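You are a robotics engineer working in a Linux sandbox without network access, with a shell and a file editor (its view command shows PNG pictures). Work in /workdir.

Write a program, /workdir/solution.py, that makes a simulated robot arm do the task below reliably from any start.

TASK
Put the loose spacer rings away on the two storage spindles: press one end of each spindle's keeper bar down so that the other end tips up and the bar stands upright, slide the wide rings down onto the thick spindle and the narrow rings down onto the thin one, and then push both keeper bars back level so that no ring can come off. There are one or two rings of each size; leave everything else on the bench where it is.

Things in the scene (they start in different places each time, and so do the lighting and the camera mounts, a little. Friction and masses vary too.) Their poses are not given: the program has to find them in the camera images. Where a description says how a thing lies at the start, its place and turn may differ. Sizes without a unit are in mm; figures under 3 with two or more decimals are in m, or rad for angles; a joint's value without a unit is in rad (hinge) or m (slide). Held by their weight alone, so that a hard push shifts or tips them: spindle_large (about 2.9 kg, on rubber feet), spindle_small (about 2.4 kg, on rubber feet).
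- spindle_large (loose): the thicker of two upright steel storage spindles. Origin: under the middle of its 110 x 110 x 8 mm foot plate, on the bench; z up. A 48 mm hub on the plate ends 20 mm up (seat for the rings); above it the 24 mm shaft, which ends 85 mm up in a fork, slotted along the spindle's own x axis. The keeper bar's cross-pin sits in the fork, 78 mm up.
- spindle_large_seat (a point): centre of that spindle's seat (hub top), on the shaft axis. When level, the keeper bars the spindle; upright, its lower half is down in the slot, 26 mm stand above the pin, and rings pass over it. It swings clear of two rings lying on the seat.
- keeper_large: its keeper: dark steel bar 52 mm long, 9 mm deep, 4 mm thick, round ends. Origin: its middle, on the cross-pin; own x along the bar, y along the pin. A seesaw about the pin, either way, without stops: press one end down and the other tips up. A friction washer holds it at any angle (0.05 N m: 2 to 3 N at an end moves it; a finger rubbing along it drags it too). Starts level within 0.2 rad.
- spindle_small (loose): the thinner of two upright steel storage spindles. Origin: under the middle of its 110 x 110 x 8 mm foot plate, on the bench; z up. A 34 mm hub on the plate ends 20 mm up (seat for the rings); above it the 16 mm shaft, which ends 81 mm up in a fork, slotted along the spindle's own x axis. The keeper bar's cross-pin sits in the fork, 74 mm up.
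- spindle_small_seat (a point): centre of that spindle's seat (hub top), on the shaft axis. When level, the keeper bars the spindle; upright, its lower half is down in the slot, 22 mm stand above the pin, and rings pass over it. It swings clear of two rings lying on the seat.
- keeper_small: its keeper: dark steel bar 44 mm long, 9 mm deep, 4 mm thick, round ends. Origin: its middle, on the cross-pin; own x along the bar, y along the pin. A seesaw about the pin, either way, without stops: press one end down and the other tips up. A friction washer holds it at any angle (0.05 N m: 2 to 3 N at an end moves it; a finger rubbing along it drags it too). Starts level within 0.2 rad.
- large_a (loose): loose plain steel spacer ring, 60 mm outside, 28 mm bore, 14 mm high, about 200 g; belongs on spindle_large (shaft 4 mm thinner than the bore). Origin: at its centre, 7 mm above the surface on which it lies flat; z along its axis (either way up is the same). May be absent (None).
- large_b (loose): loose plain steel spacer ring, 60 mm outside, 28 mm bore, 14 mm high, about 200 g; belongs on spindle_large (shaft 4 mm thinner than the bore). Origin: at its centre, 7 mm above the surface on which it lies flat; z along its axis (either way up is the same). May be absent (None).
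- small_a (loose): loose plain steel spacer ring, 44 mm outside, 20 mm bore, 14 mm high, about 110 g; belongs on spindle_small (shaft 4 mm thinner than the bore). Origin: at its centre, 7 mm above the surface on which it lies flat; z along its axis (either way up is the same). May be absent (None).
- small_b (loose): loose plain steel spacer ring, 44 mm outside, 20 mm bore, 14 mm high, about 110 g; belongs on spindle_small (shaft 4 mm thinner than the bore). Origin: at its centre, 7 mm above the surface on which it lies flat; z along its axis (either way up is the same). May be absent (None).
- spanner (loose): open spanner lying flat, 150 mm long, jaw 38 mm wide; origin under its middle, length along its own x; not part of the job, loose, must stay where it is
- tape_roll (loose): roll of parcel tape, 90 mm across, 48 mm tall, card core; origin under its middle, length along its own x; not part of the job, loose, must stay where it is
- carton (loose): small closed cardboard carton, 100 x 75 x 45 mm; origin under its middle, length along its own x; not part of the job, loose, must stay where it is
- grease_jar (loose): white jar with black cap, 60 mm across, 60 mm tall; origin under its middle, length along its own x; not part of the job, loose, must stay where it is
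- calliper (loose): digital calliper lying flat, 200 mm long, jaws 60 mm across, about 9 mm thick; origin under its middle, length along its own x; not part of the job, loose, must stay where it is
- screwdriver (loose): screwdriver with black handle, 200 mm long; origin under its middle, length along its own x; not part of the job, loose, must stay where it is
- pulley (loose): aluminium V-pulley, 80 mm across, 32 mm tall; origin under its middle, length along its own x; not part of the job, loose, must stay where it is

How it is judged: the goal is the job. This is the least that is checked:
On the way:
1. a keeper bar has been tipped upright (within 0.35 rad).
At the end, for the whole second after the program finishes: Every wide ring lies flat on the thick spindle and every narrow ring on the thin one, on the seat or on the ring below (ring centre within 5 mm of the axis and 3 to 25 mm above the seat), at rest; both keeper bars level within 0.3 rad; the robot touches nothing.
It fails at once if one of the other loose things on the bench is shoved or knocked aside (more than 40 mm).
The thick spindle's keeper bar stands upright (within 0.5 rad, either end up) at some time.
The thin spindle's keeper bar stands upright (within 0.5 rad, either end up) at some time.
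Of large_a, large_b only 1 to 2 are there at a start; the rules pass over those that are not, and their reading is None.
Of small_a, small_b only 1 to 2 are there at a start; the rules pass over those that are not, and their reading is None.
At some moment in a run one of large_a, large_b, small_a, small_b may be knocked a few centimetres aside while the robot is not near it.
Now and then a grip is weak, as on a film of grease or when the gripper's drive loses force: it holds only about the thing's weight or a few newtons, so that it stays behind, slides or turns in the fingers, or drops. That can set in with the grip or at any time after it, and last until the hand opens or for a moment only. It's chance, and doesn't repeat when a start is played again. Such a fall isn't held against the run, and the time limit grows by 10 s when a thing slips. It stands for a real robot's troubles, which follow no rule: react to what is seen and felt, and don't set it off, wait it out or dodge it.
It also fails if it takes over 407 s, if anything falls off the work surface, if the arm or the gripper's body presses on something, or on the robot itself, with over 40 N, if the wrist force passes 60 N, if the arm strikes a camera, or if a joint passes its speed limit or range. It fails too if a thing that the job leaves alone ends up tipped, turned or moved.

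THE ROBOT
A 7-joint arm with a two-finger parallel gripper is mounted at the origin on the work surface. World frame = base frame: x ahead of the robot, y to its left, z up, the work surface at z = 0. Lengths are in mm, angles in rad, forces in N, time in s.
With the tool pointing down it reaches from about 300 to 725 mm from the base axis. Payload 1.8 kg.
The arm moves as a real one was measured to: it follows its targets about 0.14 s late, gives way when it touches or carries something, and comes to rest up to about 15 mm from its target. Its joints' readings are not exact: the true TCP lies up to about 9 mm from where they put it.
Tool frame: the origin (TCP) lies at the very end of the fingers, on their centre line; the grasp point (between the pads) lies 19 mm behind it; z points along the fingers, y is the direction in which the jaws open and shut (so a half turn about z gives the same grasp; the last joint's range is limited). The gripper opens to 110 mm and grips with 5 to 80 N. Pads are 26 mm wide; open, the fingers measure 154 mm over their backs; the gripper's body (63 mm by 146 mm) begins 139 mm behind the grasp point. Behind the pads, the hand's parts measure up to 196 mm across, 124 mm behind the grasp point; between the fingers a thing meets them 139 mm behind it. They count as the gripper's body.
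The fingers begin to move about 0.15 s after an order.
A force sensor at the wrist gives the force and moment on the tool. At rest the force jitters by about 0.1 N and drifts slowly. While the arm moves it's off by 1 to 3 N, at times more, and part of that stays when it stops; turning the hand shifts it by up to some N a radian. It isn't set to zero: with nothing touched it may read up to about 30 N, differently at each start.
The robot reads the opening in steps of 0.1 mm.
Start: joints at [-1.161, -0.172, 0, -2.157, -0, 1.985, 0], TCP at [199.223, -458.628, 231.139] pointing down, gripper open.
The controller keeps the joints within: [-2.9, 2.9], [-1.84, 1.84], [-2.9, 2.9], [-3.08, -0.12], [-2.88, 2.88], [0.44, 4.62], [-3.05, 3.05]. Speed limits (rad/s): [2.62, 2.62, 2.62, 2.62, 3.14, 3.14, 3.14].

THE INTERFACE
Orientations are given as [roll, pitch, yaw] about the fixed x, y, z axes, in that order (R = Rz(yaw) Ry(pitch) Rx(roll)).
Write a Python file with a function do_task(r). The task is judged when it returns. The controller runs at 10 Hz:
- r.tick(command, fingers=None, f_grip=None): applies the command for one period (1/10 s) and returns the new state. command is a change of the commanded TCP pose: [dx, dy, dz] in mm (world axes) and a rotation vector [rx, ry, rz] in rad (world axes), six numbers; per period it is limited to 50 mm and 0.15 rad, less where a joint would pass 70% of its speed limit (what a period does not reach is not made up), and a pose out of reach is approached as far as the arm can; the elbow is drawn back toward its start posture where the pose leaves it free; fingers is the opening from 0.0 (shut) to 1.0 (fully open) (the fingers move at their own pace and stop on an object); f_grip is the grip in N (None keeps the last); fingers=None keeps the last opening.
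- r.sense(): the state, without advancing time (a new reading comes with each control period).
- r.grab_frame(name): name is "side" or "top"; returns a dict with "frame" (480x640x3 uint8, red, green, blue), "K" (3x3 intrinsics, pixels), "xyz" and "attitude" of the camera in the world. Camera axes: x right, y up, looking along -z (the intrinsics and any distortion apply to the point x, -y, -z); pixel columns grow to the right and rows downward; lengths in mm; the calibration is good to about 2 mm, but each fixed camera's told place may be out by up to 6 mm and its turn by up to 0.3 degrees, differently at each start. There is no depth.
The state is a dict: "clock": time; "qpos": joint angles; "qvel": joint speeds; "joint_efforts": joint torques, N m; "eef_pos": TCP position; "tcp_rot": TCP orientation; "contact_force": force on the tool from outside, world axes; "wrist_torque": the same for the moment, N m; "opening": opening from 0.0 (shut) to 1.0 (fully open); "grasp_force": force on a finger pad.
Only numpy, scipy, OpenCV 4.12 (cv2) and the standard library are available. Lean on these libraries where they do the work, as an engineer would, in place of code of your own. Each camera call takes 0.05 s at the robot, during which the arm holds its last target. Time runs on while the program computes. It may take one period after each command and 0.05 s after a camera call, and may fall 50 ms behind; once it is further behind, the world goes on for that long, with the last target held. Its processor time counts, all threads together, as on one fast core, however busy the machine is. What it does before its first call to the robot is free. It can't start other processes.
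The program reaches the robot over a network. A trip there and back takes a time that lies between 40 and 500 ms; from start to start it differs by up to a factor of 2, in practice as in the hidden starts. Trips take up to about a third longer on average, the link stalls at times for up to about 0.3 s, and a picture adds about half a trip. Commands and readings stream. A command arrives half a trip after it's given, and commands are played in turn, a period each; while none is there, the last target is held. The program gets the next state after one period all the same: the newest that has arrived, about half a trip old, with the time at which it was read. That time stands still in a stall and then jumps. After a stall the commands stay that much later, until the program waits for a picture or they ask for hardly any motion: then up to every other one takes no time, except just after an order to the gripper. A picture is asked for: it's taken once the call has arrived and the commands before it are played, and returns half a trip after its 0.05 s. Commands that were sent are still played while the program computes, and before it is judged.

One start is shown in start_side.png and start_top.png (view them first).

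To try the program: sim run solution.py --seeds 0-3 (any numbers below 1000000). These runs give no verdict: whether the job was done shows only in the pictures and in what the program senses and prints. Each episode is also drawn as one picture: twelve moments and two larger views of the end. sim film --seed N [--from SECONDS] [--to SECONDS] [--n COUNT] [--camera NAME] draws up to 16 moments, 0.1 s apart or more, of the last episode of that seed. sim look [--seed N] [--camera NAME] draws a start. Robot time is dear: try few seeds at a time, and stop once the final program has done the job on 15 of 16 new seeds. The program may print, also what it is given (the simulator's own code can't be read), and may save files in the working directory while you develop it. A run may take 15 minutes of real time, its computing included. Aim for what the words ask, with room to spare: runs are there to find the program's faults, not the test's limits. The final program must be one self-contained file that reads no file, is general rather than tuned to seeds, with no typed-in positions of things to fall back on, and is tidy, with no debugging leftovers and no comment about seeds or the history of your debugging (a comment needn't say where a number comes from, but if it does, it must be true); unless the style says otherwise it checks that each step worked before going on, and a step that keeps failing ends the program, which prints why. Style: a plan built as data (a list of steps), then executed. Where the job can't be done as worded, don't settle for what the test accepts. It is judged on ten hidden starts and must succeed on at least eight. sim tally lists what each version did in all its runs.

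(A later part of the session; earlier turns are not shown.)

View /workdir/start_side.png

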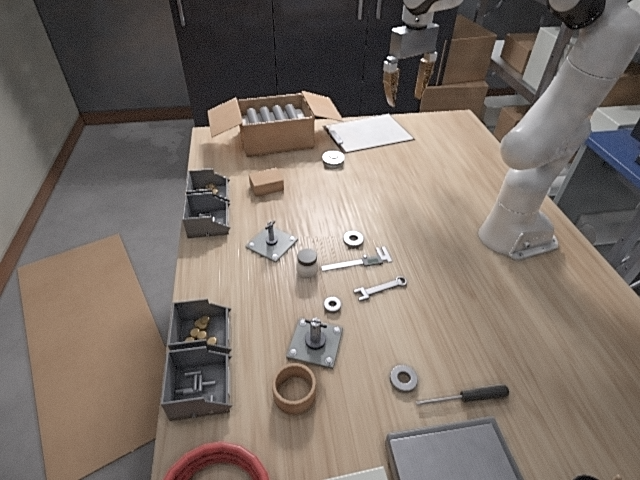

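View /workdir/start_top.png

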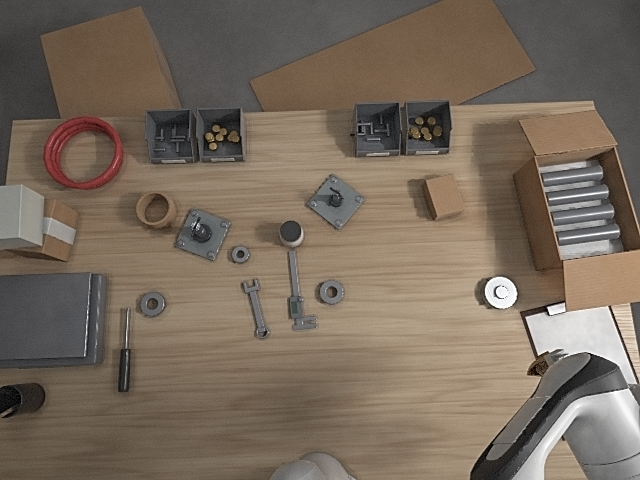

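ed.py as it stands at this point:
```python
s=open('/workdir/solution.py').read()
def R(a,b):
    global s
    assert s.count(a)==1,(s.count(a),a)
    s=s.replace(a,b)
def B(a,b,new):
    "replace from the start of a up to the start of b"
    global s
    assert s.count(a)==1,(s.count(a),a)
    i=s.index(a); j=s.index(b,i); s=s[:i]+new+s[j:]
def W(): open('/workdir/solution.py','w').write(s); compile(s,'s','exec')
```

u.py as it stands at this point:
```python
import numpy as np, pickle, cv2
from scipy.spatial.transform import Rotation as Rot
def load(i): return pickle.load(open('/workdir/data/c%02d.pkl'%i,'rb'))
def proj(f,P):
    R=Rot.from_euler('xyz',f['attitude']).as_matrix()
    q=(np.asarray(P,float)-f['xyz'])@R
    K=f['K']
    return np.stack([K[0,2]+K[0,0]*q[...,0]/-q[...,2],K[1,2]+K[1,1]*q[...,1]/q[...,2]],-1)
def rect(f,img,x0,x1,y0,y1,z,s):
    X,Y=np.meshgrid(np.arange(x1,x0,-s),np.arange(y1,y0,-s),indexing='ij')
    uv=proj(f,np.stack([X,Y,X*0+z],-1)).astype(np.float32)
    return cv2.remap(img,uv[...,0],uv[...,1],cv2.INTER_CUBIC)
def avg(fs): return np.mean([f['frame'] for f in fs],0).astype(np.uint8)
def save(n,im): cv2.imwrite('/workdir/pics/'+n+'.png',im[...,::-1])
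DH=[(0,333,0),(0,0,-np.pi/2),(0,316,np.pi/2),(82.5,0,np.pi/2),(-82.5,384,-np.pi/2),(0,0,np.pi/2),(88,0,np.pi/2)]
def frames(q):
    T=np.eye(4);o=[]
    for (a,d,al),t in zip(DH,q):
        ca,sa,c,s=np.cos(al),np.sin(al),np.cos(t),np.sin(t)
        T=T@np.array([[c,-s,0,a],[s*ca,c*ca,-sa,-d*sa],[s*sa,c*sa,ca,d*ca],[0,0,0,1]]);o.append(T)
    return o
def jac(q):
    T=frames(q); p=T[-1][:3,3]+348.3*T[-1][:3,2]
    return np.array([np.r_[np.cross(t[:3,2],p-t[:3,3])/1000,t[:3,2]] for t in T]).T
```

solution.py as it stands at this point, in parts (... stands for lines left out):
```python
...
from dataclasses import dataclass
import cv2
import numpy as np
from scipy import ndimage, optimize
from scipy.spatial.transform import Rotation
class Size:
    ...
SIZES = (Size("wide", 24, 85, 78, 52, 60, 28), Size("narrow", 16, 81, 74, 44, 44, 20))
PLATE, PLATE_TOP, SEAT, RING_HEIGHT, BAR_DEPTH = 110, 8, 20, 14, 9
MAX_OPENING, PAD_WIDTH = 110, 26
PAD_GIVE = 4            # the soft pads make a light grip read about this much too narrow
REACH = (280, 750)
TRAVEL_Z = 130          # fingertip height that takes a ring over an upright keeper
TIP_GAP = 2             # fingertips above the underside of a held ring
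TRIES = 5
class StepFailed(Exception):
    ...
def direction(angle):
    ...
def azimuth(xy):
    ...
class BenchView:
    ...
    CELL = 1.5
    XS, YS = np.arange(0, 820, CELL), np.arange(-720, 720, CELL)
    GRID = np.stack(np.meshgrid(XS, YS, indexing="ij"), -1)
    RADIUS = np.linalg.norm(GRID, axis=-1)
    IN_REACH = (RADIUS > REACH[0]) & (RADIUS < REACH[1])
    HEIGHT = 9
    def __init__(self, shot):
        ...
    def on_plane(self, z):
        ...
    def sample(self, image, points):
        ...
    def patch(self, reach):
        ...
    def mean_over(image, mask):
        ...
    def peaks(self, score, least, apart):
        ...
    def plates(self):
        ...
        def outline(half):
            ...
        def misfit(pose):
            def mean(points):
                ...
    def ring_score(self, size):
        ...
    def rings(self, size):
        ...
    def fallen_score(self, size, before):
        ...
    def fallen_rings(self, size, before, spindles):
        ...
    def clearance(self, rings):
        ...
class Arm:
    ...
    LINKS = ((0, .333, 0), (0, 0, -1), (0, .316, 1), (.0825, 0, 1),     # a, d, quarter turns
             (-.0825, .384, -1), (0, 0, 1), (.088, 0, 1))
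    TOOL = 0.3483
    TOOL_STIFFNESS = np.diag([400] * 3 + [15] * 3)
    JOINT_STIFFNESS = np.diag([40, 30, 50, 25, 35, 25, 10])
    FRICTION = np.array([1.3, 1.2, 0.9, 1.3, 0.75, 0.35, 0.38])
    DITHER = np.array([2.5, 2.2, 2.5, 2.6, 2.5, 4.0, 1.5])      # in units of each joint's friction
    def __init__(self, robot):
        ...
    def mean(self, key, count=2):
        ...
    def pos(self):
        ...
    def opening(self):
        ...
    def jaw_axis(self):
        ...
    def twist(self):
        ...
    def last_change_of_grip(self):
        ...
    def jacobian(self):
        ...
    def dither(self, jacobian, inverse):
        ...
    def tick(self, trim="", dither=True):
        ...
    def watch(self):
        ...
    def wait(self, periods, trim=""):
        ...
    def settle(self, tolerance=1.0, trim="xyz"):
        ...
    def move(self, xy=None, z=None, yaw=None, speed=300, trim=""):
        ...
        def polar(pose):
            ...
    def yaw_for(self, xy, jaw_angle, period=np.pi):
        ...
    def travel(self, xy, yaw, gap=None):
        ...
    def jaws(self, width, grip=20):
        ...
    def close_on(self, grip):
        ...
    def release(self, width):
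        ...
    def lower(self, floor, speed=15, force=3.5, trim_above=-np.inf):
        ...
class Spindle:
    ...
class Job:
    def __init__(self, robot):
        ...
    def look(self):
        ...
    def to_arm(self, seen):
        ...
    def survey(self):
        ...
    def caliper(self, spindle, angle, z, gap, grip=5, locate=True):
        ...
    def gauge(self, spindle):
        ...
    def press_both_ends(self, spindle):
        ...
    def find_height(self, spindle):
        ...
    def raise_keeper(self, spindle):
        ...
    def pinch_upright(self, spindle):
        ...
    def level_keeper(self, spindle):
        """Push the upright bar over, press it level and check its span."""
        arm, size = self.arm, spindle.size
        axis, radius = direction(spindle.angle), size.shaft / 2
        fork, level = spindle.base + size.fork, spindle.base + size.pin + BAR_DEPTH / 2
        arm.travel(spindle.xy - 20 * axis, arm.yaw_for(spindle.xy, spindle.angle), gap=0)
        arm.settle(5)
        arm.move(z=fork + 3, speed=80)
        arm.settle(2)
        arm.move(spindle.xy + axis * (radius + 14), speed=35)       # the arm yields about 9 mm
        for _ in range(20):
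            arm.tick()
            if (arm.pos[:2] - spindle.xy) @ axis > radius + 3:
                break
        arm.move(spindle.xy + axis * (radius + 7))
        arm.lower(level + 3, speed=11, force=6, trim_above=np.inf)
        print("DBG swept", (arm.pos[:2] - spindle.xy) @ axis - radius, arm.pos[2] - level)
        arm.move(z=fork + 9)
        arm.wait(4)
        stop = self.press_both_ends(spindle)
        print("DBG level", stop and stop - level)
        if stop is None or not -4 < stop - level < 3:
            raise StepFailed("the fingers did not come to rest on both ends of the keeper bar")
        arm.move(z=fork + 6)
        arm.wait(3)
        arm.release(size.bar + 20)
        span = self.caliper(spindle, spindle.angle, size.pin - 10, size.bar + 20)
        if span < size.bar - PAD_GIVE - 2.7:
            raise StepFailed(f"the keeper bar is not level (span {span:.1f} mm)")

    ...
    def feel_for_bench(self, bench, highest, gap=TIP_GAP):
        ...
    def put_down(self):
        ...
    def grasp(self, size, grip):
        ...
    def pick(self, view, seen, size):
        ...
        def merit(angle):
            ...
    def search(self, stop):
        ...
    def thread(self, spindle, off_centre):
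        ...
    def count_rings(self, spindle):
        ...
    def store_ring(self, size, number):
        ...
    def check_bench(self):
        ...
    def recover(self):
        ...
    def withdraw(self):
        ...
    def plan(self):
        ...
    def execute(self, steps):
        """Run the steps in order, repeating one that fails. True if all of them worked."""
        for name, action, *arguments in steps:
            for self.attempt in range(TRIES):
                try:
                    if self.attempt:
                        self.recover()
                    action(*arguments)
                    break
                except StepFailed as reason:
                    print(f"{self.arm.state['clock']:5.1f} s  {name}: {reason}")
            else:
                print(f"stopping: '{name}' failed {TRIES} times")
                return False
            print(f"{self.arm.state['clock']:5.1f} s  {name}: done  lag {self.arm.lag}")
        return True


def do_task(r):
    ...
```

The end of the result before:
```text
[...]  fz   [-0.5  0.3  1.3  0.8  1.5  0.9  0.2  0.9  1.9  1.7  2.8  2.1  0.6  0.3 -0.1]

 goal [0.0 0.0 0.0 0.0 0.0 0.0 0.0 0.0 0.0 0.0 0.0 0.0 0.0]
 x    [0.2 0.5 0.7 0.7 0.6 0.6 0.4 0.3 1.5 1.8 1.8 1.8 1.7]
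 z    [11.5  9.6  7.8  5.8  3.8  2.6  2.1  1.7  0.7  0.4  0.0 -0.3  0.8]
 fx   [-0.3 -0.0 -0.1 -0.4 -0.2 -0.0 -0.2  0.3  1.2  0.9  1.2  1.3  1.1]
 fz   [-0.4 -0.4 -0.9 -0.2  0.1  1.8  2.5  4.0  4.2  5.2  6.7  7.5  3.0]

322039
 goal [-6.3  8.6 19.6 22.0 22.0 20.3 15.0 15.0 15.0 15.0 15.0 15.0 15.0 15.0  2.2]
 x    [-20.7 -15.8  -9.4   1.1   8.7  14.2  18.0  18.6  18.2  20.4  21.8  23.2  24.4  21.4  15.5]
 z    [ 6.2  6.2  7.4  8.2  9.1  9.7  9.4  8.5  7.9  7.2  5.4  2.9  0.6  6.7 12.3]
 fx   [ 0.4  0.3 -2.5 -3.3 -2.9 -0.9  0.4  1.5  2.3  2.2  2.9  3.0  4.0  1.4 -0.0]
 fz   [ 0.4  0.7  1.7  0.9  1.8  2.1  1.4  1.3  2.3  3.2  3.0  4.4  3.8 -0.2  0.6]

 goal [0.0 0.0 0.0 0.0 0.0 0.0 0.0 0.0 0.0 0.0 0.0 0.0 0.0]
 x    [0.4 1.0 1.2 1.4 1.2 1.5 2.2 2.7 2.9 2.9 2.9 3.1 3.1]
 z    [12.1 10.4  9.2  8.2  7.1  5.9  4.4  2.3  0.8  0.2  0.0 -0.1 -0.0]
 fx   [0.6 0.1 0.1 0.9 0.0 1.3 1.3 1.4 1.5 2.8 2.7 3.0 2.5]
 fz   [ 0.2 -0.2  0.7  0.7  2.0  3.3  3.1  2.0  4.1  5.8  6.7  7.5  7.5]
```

```bash
cd /workdir; python3 - <<'E'
from ed import *
import ed
R("axis * (radius + 14), speed=35)       # the arm yields about 9 mm","axis * (radius + 12), speed=35)       # well past, as the arm yields")
R("@ axis > radius + 3:","@ axis > radius:")
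R("axis * (radius + 7))","axis * (radius + 4))")
R(": done  lag {self.arm.lag}\")",": done\")")
ed.s='\n'.join(l for l in ed.s.split('\n') if 'DBG' not in l)
W()
E
sed -n '175,700p' solution.py
```

```text
        tint = cv2.GaussianBlur(self.tint, (0, 0), 1.5)
        taken = (tint > 0.5) | (tint < -0.45)
        for xy, size in rings:
            taken &= np.linalg.norm(self.GRID - xy, axis=-1) > size.ring / 2 + 6
        return cv2.distanceTransform((~taken).astype(np.uint8), cv2.DIST_L2, 5) * self.CELL


# ---------------------------------------------------------------- moving

class Arm:
    """Fingers-down motion to about a millimetre, on a soft arm behind a slow link.

    A small alternating offset on the target (dither) keeps the joints from sticking,
    so that the arm acts as a spring of about 1 N/mm; a trim takes out its sag.
    """
    LINKS = ((0, .333, 0), (0, 0, -1), (0, .316, 1), (.0825, 0, 1),     # a, d, quarter turns
             (-.0825, .384, -1), (0, 0, 1), (.088, 0, 1))
    TOOL = 0.3483
    TOOL_STIFFNESS = np.diag([400] * 3 + [15] * 3)
    JOINT_STIFFNESS = np.diag([40, 30, 50, 25, 35, 25, 10])
    FRICTION = np.array([1.3, 1.2, 0.9, 1.3, 0.75, 0.35, 0.38])
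    DITHER = np.array([2.5, 2.2, 2.5, 2.6, 2.5, 4.0, 1.5])      # in units of each joint's friction

    def __init__(self, robot):
        self.robot = robot
        self.state = robot.sense()
        self.goal = np.r_[self.state["eef_pos"], self.state["tcp_rot"][2]]      # x, y, z, yaw
        self.home = self.goal.copy()
        self.sent_pos = self.goal[:3].copy()
        self.sent_rot = Rotation.from_euler("xyz", self.state["tcp_rot"])
        self.trim = np.zeros(3)
        self.goals, self.trims = [self.goal.copy()] * 30, [self.trim.copy()] * 30
        self.states = [self.state] * 30
        self.lag = 8                # periods from an order to the reading that shows it
        self.fresh = True
        self.fingers, self.grip = 1.0, 20
        self.force_zero, self.snagged = self.state["contact_force"], False
        self.held = None            # width of what is being carried

    def mean(self, key, count=2):
        return np.mean([state[key] for state in self.states[-count:]], 0)

    @property
    def pos(self):
        return self.mean("eef_pos")

    @property
    def opening(self):
        return self.state["opening"] * MAX_OPENING

    @property
    def jaw_axis(self):
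        return direction(self.goal[3] - np.pi / 2)

    @property
    def twist(self):
        """The hand's yaw relative to the arm's plane."""
        return self.goal[3] - azimuth(self.goal)

    def last_change_of_grip(self):
        """Where the fingertips were when the pads last met or left something."""
        touching = np.array([state["grasp_force"] > 2 for state in self.states[-30:]])
        changes = np.flatnonzero(np.diff(touching))
        index = changes[-1] - 30 if len(changes) else -2
        return (self.states[index]["eef_pos"] + self.states[index + 1]["eef_pos"]) / 2

    def jacobian(self):
        frame, frames = np.eye(4), []
        for (a, d, quarters), q in zip(self.LINKS, self.state["qpos"]):
            ca, sa, c, s = 1 - abs(quarters), quarters, np.cos(q), np.sin(q)
            frame = frame @ [[c, -s, 0, a], [s * ca, c * ca, -sa, -d * sa],
                             [s * sa, c * sa, ca, d * ca], [0, 0, 0, 1]]
            frames.append(frame[:3])
        axes, origins = np.array(frames)[:, :, 2], np.array(frames)[:, :, 3]
        return np.hstack([np.cross(axes, origins[-1] + self.TOOL * axes[-1] - origins), axes]).T

    def dither(self, jacobian, inverse):
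        """Target offset that loads every joint past its friction, to and fro."""
        torques = jacobian.T @ self.TOOL_STIFFNESS + self.JOINT_STIFFNESS @ inverse
        offset = np.linalg.lstsq(torques / self.FRICTION[:, None], self.DITHER, rcond=None)[0]
        offset *= min(1, 0.06 / np.abs(inverse @ offset).max())
        return offset * (-1) ** len(self.states)

    def tick(self, trim="", dither=True):
        """One period towards the goal. `trim` names the axes on which the arm is free."""
        jacobian = self.jacobian()
        inverse = np.linalg.pinv(jacobian)
        offset = self.dither(jacobian, inverse) if dither else np.zeros(6)
        pos = self.goal[:3] + self.trim + 1000 * offset[:3]
        rot = Rotation.from_rotvec(offset[3:]) * Rotation.from_euler("xyz", [np.pi, 0, self.goal[3]])
        shift, turn = pos - self.sent_pos, (rot * self.sent_rot.inv()).as_rotvec()
        # Stay within the controller's limits, since it would drop what exceeds them.
        excess = max(1, np.linalg.norm(shift) / 49, np.linalg.norm(turn) / 0.145,
                     np.abs(inverse @ np.r_[shift / 1000, turn]).max() / 0.16)
        state = self.robot.tick(np.r_[shift, turn] / excess, self.fingers, self.grip)
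        self.sent_pos = self.sent_pos + shift / excess
        self.sent_rot = Rotation.from_rotvec(turn / excess) * self.sent_rot
        self.fresh = state["clock"] > self.state["clock"]
        self.state = state
        self.states.append(state)
        self.goals.append(self.goal.copy())
        self.trims.append(self.trim.copy())
        if trim and self.fresh:
            recent = self.goals[-self.lag - 7:]
            moved, climb = np.ptp(recent, axis=0), np.abs(np.diff(recent, axis=0)[:, 2]).max()
            steady = [max(moved[:2]) < 3 and moved[3] < 0.05 and climb < 8] * 2 + [moved[2] < 3]
            free = np.array([axis in trim for axis in "xyz"]) & steady
            trimmed = np.mean(self.trims[-self.lag - 4:-self.lag + 1], axis=0)
            self.trim += 0.35 * free * (trimmed + self.goal[:3] - self.pos - self.trim)
            self.trim = np.clip(self.trim, -8, 8)
        self.watch()

    def watch(self):
        """Break off the step when the hand snags or loses what it carries."""
        force = self.mean("contact_force") - self.force_zero
        was_snagged, self.snagged = self.snagged, np.hypot(*force[:2]) > 20 or not -18 < force[2] < 35
        if self.snagged and not was_snagged:
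            raise StepFailed("the hand has caught on something")
        if self.held and self.opening < self.held - 4:
            self.held = None
            raise StepFailed("the ring slipped out of the fingers")

    def wait(self, periods, trim=""):
        for _ in range(periods):
            self.tick(trim)

    def settle(self, tolerance=1.0, trim="xyz"):
        """Wait until the fingertips stay at the goal."""
        axes = [axis in trim for axis in "xyz"]
        good = 0
        for period in range(50):
            self.tick(trim)
            near = np.linalg.norm((self.pos - self.goal[:3])[axes]) < tolerance
            good = good + self.fresh if near else 0
            if good >= 3 and period >= self.lag - 2:
                return
        if np.linalg.norm((self.pos - self.goal[:3])[axes]) > tolerance + 3:
            raise StepFailed("the arm did not reach its goal")

    def move(self, xy=None, z=None, yaw=None, speed=300, trim=""):
        """Move the goal smoothly, on an arc about the base."""
        def polar(pose):
            return np.array([np.hypot(*pose[:2]), azimuth(pose), pose[2], pose[3]])

        end = self.goal.copy()
        for part, value in ((slice(0, 2), xy), (2, z), (3, yaw)):
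            if value is not None:
                end[part] = value
        start = polar(self.goal)
        change = polar(end) - start
        length = np.linalg.norm(change[:3] * [1, start[0] + change[0] / 2, 1])
        turn = max(abs(change[1]), abs(change[3]), abs(change[3] - change[1]) / 1.4)
        gentle = length < 120
        periods = 1 + int(max(10 * length / speed, turn / (0.065 if gentle else 0.085),
                              np.sqrt(length)))
        for share in 0.5 - 0.5 * np.cos(np.pi * np.arange(1, periods + 1) / periods):
            radius, angle, height, heading = start + share * change
            self.goal = np.r_[radius * direction(angle), height, heading]
            self.tick(trim, dither=gentle)
        if length > 200:
            seen = np.array([state["eef_pos"] for state in self.states[-periods // 2:]])
            goals = np.array(self.goals)[:, :3]
            self.lag = 1 + min(range(2, 15), key=lambda lag: np.abs(
                seen - goals[-len(seen) - lag:-lag]).sum())

    def yaw_for(self, xy, jaw_angle, period=np.pi):
        """The yaw that puts the jaws along jaw_angle with little turning and room to spare."""
        wanted = azimuth(xy) + np.clip(self.twist / 2, -0.6, 0.6)
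        return wanted + (jaw_angle + np.pi / 2 - wanted + period / 2) % period - period / 2

    def travel(self, xy, yaw, gap=None):
        """Rise clear of everything, only then set the jaws to `gap`, and go over to xy."""
        if self.goal[2] < TRAVEL_Z - 5:
            self.move(z=TRAVEL_Z)
            self.wait(3)
        if gap is not None:
            self.jaws(gap)
        self.move(xy, TRAVEL_Z, yaw, speed=320)

    def jaws(self, width, grip=20):
        self.fingers, self.grip = float(np.clip(width / MAX_OPENING, 0, 1)), grip

    def close_on(self, grip):
        """Close the jaws, letting them centre the hand on the thing. Returns its width."""
        self.jaws(0, grip)
        for period in range(60):
            self.tick()
            if period >= self.lag:
                off = (self.pos - self.goal[:3])[:2] @ self.jaw_axis
                self.goal[:2] += 0.6 * off * self.jaw_axis
                widths = [state["opening"] * MAX_OPENING for state in self.states[-5:]]
                shut = self.state["grasp_force"] > 1 or self.opening < 2
                waited = self.state["clock"] - self.states[-5]["clock"] > 0.3
                if shut and waited and np.ptp(widths) < 0.35:
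                    break
        return self.opening

    def release(self, width):
        self.held = None
        self.jaws(width, self.grip)
        for _ in range(25):
            self.tick()
            if self.opening > width - 2:
                return
        raise StepFailed("the jaws did not open")

    def lower(self, floor, speed=15, force=3.5, trim_above=-np.inf):
        """Go down until something resists (returns that height) or to `floor` (None)."""
        zero = self.mean("contact_force", 4)[2]
        for _ in range(150):
            if self.fresh:
                self.goal[2] = max(self.goal[2] - speed / 10, floor - 2 * force - 4)
            push = self.mean("contact_force")[2] - zero
            self.tick("xy" if self.pos[2] > trim_above and push < 1.5 else "")
            height = self.pos[2]
            sinking = self.mean("eef_pos", 4)[2] - height
            if push > force and (sinking < 0.025 * speed or push > force + 6):
                self.goal[2] = height - 1
                return height
            if height < floor:
                self.goal[2] = floor
                return None
        raise StepFailed("the arm neither went down nor met anything")


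# ---------------------------------------------------------------- the job

@dataclass
class Spindle:
    seen: np.ndarray            # centre of the plate as the camera has it
    angle: float                # of a side of the plate; once gauged, of the keeper bar
    xy: np.ndarray = None       # axis as the arm's own readings have it
    base: float = 0.0           # height of the bench there, in the same readings
    size: Size = None
    rings: int = 0              # known to lie on the seat
    disturbed: bool = False     # a ring may have hit it or fallen onto it


class Job:
    def __init__(self, robot):
        self.robot, self.arm = robot, Arm(robot)
        self.first_view = None      # the bench at the start
        self.first_room = None      # its clearance map, rings left out
        self.attempt = 0            # failures of the current step so far
        self.spindles = []
        self.counts = {}            # rings of each size
        self.free_spot = None       # bare bench near the ring in hand
        self.offsets = []           # (place, arm's reading minus camera's) where both are known

    def look(self):
        """Swing the arm out of the camera's way and take a picture."""
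        arm = self.arm
        if np.linalg.norm(arm.goal[:2] - arm.home[:2]) > 1:
            arm.travel(arm.home[:2], arm.home[3])
            for _ in range(2):
                arm.tick(dither=False)
        return BenchView(self.robot.grab_frame("top"))

    def to_arm(self, seen):
        """Where the arm will meet a place that the camera saw: x, y and bench height."""
        if not self.offsets:
            return np.r_[seen, 0]
        weights = [1 / (np.sum((place - seen) ** 2) + 60 ** 2) for place, _ in self.offsets]
        return np.r_[seen, 0] + np.average([o for _, o in self.offsets], axis=0, weights=weights)

    def survey(self):
        view = self.look()
        self.first_view = view
        self.spindles = [Spindle(*plate) for plate in view.plates()]
        self.spindles.sort(key=lambda spindle: azimuth(spindle.seen))
        rings = {size: view.rings(size) for size in SIZES}
        self.counts = {size: len(rings[size]) for size in SIZES}
        self.first_room = view.clearance([(xy, size) for size in SIZES for xy in rings[size]])
        if len(self.spindles) != 2 or not all(1 <= n <= 2 for n in self.counts.values()):
            raise StepFailed(f"saw {len(self.spindles)} spindles and "
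                             f"{list(self.counts.values())} wide and narrow rings")

    # ---- spindles and keepers

    def caliper(self, spindle, angle, z, gap, grip=5, locate=True):
        """Close the jaws across the spindle: gives a width and corrects its place."""
        arm = self.arm
        arm.jaws(gap)
        arm.move(spindle.xy, spindle.base + z, arm.yaw_for(spindle.xy, angle))
        arm.settle(3.5)
        width = arm.close_on(grip)
        if locate and width > 2:
            spindle.xy = spindle.xy + ((arm.pos[:2] - spindle.xy) @ arm.jaw_axis) * arm.jaw_axis
        arm.release(gap)
        return width

    def gauge(self, spindle):
        """Find the axis, the size and the bar's direction from the widths along the plate's sides."""
        arm = self.arm
        if spindle.xy is None:
            place = self.to_arm(spindle.seen)
            spindle.xy, spindle.base = place[:2], place[2]
        yaw = arm.yaw_for(spindle.xy, spindle.angle, np.pi / 2)
        angles = [yaw + np.pi / 2, yaw]
        arm.travel(spindle.xy, yaw, gap=96)
        arm.settle(6)
        widths = [0, 0]
        for turn in range(4):
            widths[turn % 2] = self.caliper(spindle, angles[turn % 2], 62, 96)
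            for size in SIZES:
                if 0.55 < min(widths) / size.shaft < 1 and abs(max(widths) + PAD_GIVE + 1 - size.bar) < 3:
                    spindle.size, spindle.angle = size, angles[np.argmax(widths)]
                    return
        raise StepFailed(f"widths {np.round(widths, 1)} fit neither spindle")

    def press_both_ends(self, spindle):
        """Rest a fingertip on the bar either side of the fork. Returns the height of the stop.

        The press is light, because the thin tips dig in and snag under a hard one.
        """
        arm, size = self.arm, spindle.size
        arm.jaws(size.bar - 16)
        arm.move(spindle.xy, yaw=arm.yaw_for(spindle.xy, spindle.angle))
        arm.settle(1.5)
        return arm.lower(spindle.base + size.pin - 10, speed=11, force=4.5)

    def find_height(self, spindle):
        """Level the bar, which also tells how high the arm reads here."""
        arm, size = self.arm, spindle.size
        arm.move(z=spindle.base + size.fork + 13)
        arm.wait(3)
        stop = self.press_both_ends(spindle)
        if stop is None:
            raise StepFailed("the fingers missed the keeper bar")
        spindle.base = stop - size.pin - BAR_DEPTH / 2
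        self.offsets.append((spindle.seen, np.r_[spindle.xy - spindle.seen, spindle.base]))
        arm.move(z=stop + 6)

    def raise_keeper(self, spindle):
        """Press one end down into the slot, then pinch the other end upright."""
        arm, size = self.arm, spindle.size
        axis, low = direction(spindle.angle), size.pin - size.bar / 2
        near, far = size.shaft / 2 + 4, size.bar / 2 + 8        # the pads, from the axis
        arm.jaws(near + far)
        arm.move(spindle.xy + axis * (near - far) / 2, spindle.base + size.fork + 5)
        arm.settle(1.5)
        pin = spindle.base + size.pin
        if arm.lower(pin - 6, speed=20, force=8, trim_above=pin + 5) is not None:
            raise StepFailed("the keeper bar did not give way")
        arm.move(arm.goal[:2] - 4 * axis, spindle.base + low, speed=20)
        arm.wait(4)
        self.caliper(spindle, spindle.angle, low, size.bar - 4, grip=8)
        if not self.pinch_upright(spindle):
            raise StepFailed("the keeper bar is not upright")

    def pinch_upright(self, spindle):
        """Pinch the bar above the fork. True if it stands flat between the pads."""
        size = spindle.size
        width = self.caliper(spindle, spindle.angle, size.fork + 3, size.bar - 4, grip=10, locate=False)
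        return 2 < width < BAR_DEPTH

    def level_keeper(self, spindle):
        """Push the upright bar over, press it level and check its span."""
        arm, size = self.arm, spindle.size
        axis, radius = direction(spindle.angle), size.shaft / 2
        fork, level = spindle.base + size.fork, spindle.base + size.pin + BAR_DEPTH / 2
        arm.travel(spindle.xy - 20 * axis, arm.yaw_for(spindle.xy, spindle.angle), gap=0)
        arm.settle(5)
        arm.move(z=fork + 3, speed=80)
        arm.settle(2)
        arm.move(spindle.xy + axis * (radius + 12), speed=35)       # well past, as the arm yields
        for _ in range(20):
            arm.tick()
            if (arm.pos[:2] - spindle.xy) @ axis > radius:
                break
        arm.move(spindle.xy + axis * (radius + 4))
        arm.lower(level + 3, speed=11, force=6, trim_above=np.inf)
        arm.move(z=fork + 9)
        arm.wait(4)
        stop = self.press_both_ends(spindle)
        if stop is None or not -4 < stop - level < 3:
            raise StepFailed("the fingers did not come to rest on both ends of the keeper bar")
        arm.move(z=fork + 6)
        arm.wait(3)
        arm.release(size.bar + 20)
        span = self.caliper(spindle, spindle.angle, size.pin - 10, size.bar + 20)
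        if span < size.bar - PAD_GIVE - 2.7:
            raise StepFailed(f"the keeper bar is not level (span {span:.1f} mm)")

    # ---- rings

    def feel_for_bench(self, bench, highest, gap=TIP_GAP):
        """Lower the hand until it stops, then hold it just clear. Returns where it stopped."""
        arm = self.arm
        stop = arm.lower(bench - 12, speed=18)
        if stop is None or stop > bench + highest:
            raise StepFailed("the fingers did not come down to the bench")
        arm.goal[2] = stop + gap
        arm.wait(3)
        return stop

    def put_down(self):
        """Set the held ring on the free spot, still in the jaws."""
        arm, bench = self.arm, self.free_spot[2]
        arm.move(self.free_spot[:2], speed=200)
        arm.move(z=bench + 24, speed=80)
        arm.settle(3)
        return self.feel_for_bench(bench, RING_HEIGHT + 6, gap=0)

    def grasp(self, size, grip):
        width = self.arm.close_on(grip)
        if not size.ring - 11 < width < size.ring:
            raise StepFailed(f"the jaws closed to {width:.1f} mm, not on a {size.name} ring")
        self.arm.held = width

    def pick(self, view, seen, size):
        """Take a ring, centred by two grasps a quarter turn apart.

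        Returns how far its centre still lies from the hand's, along the pads.
        """
        arm, radius = self.arm, size.ring / 2
        room = np.minimum(view.clearance([(seen, size)]), self.first_room)
        footprint = np.array([(side * (radius + out), across * PAD_WIDTH / 2) for side in (1, -1)
                              for out in (5, 11, 17) for across in np.linspace(-1, 1, 5)])

        def merit(angle):
            points = seen + footprint @ [direction(angle), direction(angle + np.pi / 2)]
            gaps = np.minimum(view.sample(room, points), 18)
            shafts = min(np.linalg.norm(points - spindle.seen, axis=1).min() for spindle in self.spindles)
            twist = abs(arm.yaw_for(seen, angle) - azimuth(seen))
            return gaps.min() + 0.3 * gaps.mean() + min(shafts, 50) - twist

        angle = max(np.arange(0, np.pi, np.pi / 24), key=merit)
        *xy, bench = self.to_arm(seen)
        by_plate = any(np.linalg.norm(seen - other.seen) < 0.7 * PLATE for other in self.spindles)
        cramped = view.sample(room, [seen])[0] < radius + 28
        free = view.GRID[(room > radius + 36) & (view.RADIUS > 380) & (view.RADIUS < 650)]
        self.free_spot = self.to_arm(free[np.linalg.norm(free - seen, axis=1).argmin()])

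        arm.travel(xy, arm.yaw_for(seen, angle), gap=size.ring + 18)
        arm.move(z=bench + RING_HEIGHT + (22 if by_plate else 14), speed=80)
        arm.settle(2.5)
        stop = self.feel_for_bench(bench, 5 + (PLATE_TOP if by_plate else min(self.attempt, 4)))
        self.grasp(size, 25)
        if cramped:
            far = np.linalg.norm(self.free_spot[:2] - xy) > 30
            arm.move(z=TRAVEL_Z if far else stop + 20)
            stop = self.put_down()
        arm.release(size.ring + 22)
        centre = arm.last_change_of_grip()[:2]
        arm.goal[2] = stop + TIP_GAP + 2
        arm.move(centre, yaw=arm.goal[3] - np.copysign(np.pi / 2, arm.twist))
        arm.goal[2] = stop + TIP_GAP
        arm.settle(2.0)
        if cramped:
            stop = self.feel_for_bench(self.free_spot[2], 7)
        self.grasp(size, 50)
        off = (centre - arm.last_change_of_grip()[:2]) @ direction(arm.goal[3])
        return off

    def search(self, stop):
        """Circle with the ring pressed lightly on the shaft. True once it slides on."""
        arm = self.arm
        centre = arm.goal[:2].copy()
        arm.goal[2] = stop - 6
        for period in range(90):
            arm.goal[:2] = centre + min(1.5 + period / 12, 7) * direction(period * 0.3)
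            arm.tick()
            if arm.pos[2] < stop - 3.5:
                arm.goal[:2] = arm.pos[:2]
                return True
        return False

    def thread(self, spindle, off_centre):
        """Slide the held ring down the spindle and let go of it."""
        arm, size = self.arm, spindle.size
        yaw = azimuth(spindle.xy) + arm.twist
        zero = spindle.base + TIP_GAP           # hand height with the ring's underside at the bench
        seated = zero + SEAT + RING_HEIGHT * spindle.rings
        arm.travel(spindle.xy - off_centre * direction(yaw), yaw)
        spindle.disturbed = True
        arm.settle(2.5)
        for _ in range(3):
            stop = arm.lower(seated - 8, speed=18, trim_above=zero + size.fork)
            if stop is None or stop > zero + size.fork + 6:
                break
            if stop < seated + 5:
                arm.goal[2] = stop + 1
                arm.release(size.ring + 14)
                spindle.rings += 1
                spindle.disturbed = False
                return
            if not self.search(stop):
                break
        raise StepFailed("the ring did not go down the spindle")

    def count_rings(self, spindle):
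        """Feel how high the stack on the seat is; centre a ring that hangs above it."""
        arm, size = self.arm, spindle.size
        across = spindle.angle + np.pi / 2
        arm.travel(spindle.xy, arm.yaw_for(spindle.xy, across), gap=size.shaft + 12)
        arm.settle(2)
        stop = arm.lower(spindle.base + SEAT - 8, speed=24)
        if stop is None:
            raise StepFailed("the fingers did not find the seat")
        count = (stop - spindle.base - SEAT) / RING_HEIGHT
        arm.move(z=stop + 8)
        if count > 2.4 or abs(count - round(count)) > 0.35:
            arm.release(size.ring + 30)
            for angle in (across, spindle.angle):
                self.caliper(spindle, angle, max(stop - spindle.base - 12, SEAT + 2),
                             size.ring + 30, locate=False)
            raise StepFailed("a ring hangs on the spindle")
        spindle.rings = round(count)

    def store_ring(self, size, number):
        """See to it that `number` rings lie on the spindle of this size."""
        arm = self.arm
        spindle = next(spindle for spindle in self.spindles if spindle.size == size)
        if spindle.disturbed:
            self.count_rings(spindle)
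            self.caliper(spindle, spindle.angle + np.pi / 2, 62, size.bar + 20)
            if spindle.rings < self.counts[size]:
                arm.move(z=spindle.base + size.fork + 3, yaw=arm.yaw_for(spindle.xy, spindle.angle))
                if not self.pinch_upright(spindle):
                    self.raise_keeper(spindle)
            spindle.disturbed = False
        if spindle.rings >= number:
            return
        view = self.look()
        rings = view.rings(size) or view.fallen_rings(size, self.first_view,
```

```bash
cd /workdir; python3 - <<'E'
from u import *
import solution as S
ims=[]
for i in range(12):
    v=S.BenchView(load(i)['top'][0]); t=cv2.GaussianBlur(v.tint,(0,0),1.5)
    im=v.on_plane(9).clip(0,255).astype(np.uint8)
    disk=lambda r:(np.hypot(*v.patch(r))<=r).astype(np.uint8)
    card=cv2.morphologyEx((t<-0.33).astype(np.uint8),cv2.MORPH_OPEN,disk(5))>0
    bulky=cv2.morphologyEx((t>0.4).astype(np.uint8),cv2.MORPH_OPEN,disk(18))>0
    im[card,0]=255; im[bulky,2]=255; im[(t<-0.45)&~card,1]=255
    ims.append(im[170:540,130:800][::-1,::-1])
save('m',np.vstack([np.hstack(ims[i:i+3]) for i in range(0,12,3)]))
E
```

View /workdir/pics/m.png

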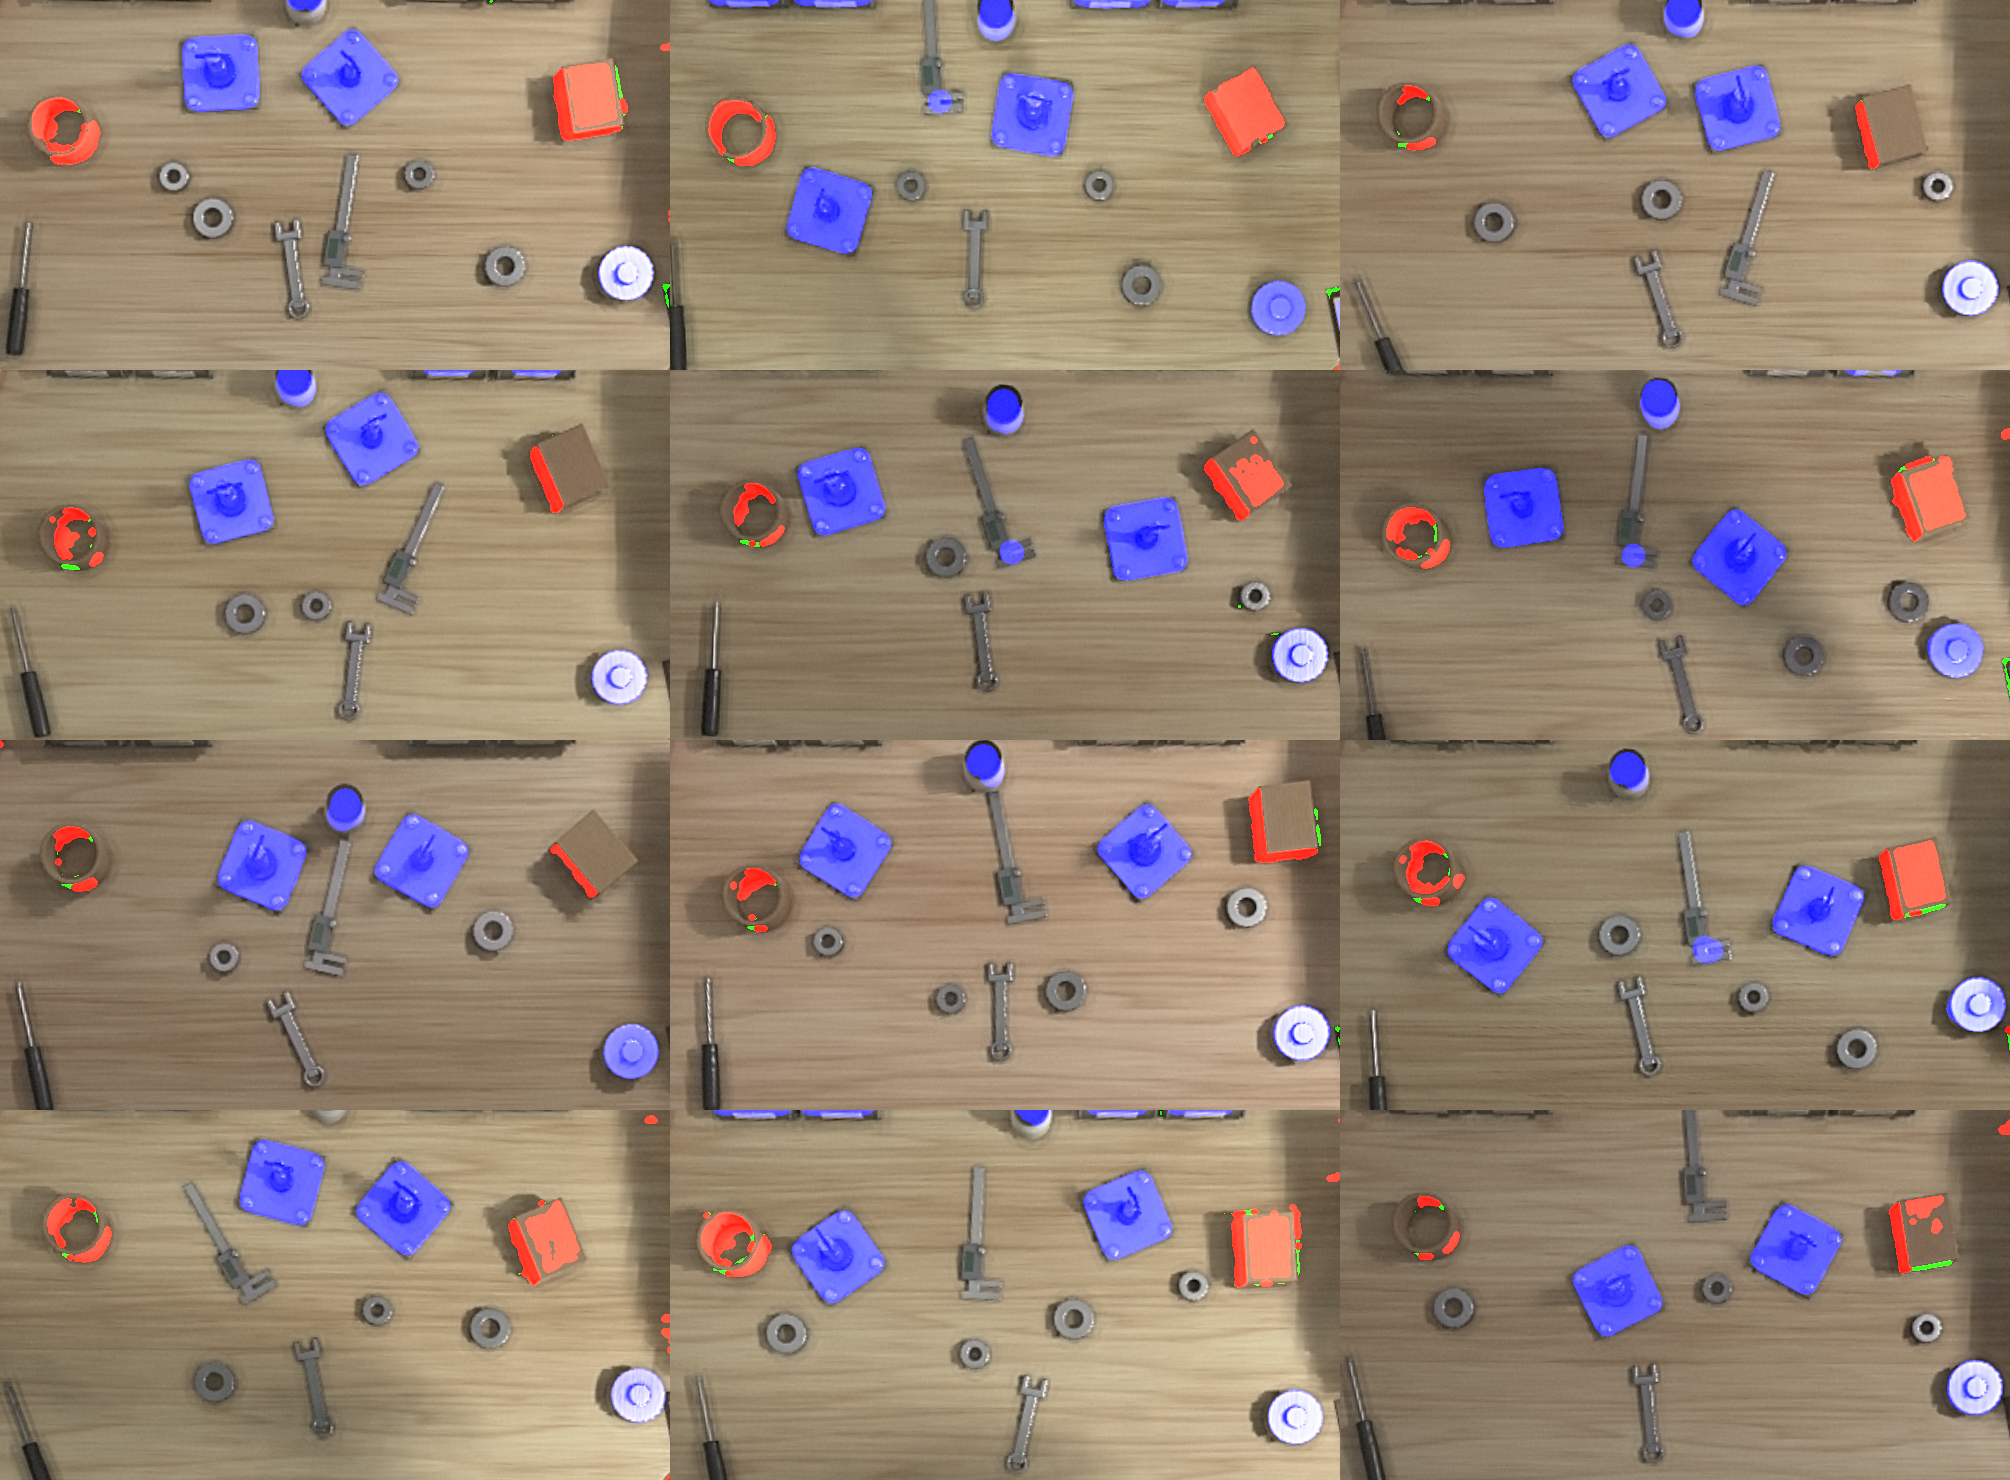

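```bash
cd /workdir; python3 - <<'E'
from u import *
import solution as S
ims=[]
for i in (2,3,6,7,11,4):
    d=load(i);v=S.BenchView(d['top'][0]); t=cv2.GaussianBlur(v.tint,(0,0),2)
    rgb=cv2.GaussianBlur(v.on_plane(9),(0,0),2); g=(rgb[...,0]-rgb[...,1])/rgb.sum(2); g-=np.median(g[v.IN_REACH])
    w=S.BenchView(d['side'][0]); ts=cv2.GaussianBlur(w.tint,(0,0),2)
    ims.append(np.hstack([np.clip(x,0,255)[170:540,130:800][::-1,::-1] for x in (128-t*350,128+g*4000,128-ts*150)]))
cv2.imwrite('pics/m.png',np.vstack(ims).astype(np.uint8))
E
```

View /workdir/pics/m.png

```text
<stdin>:6: RuntimeWarning: invalid value encountered in divide
<stdin>:9: RuntimeWarning: invalid value encountered in cast
```

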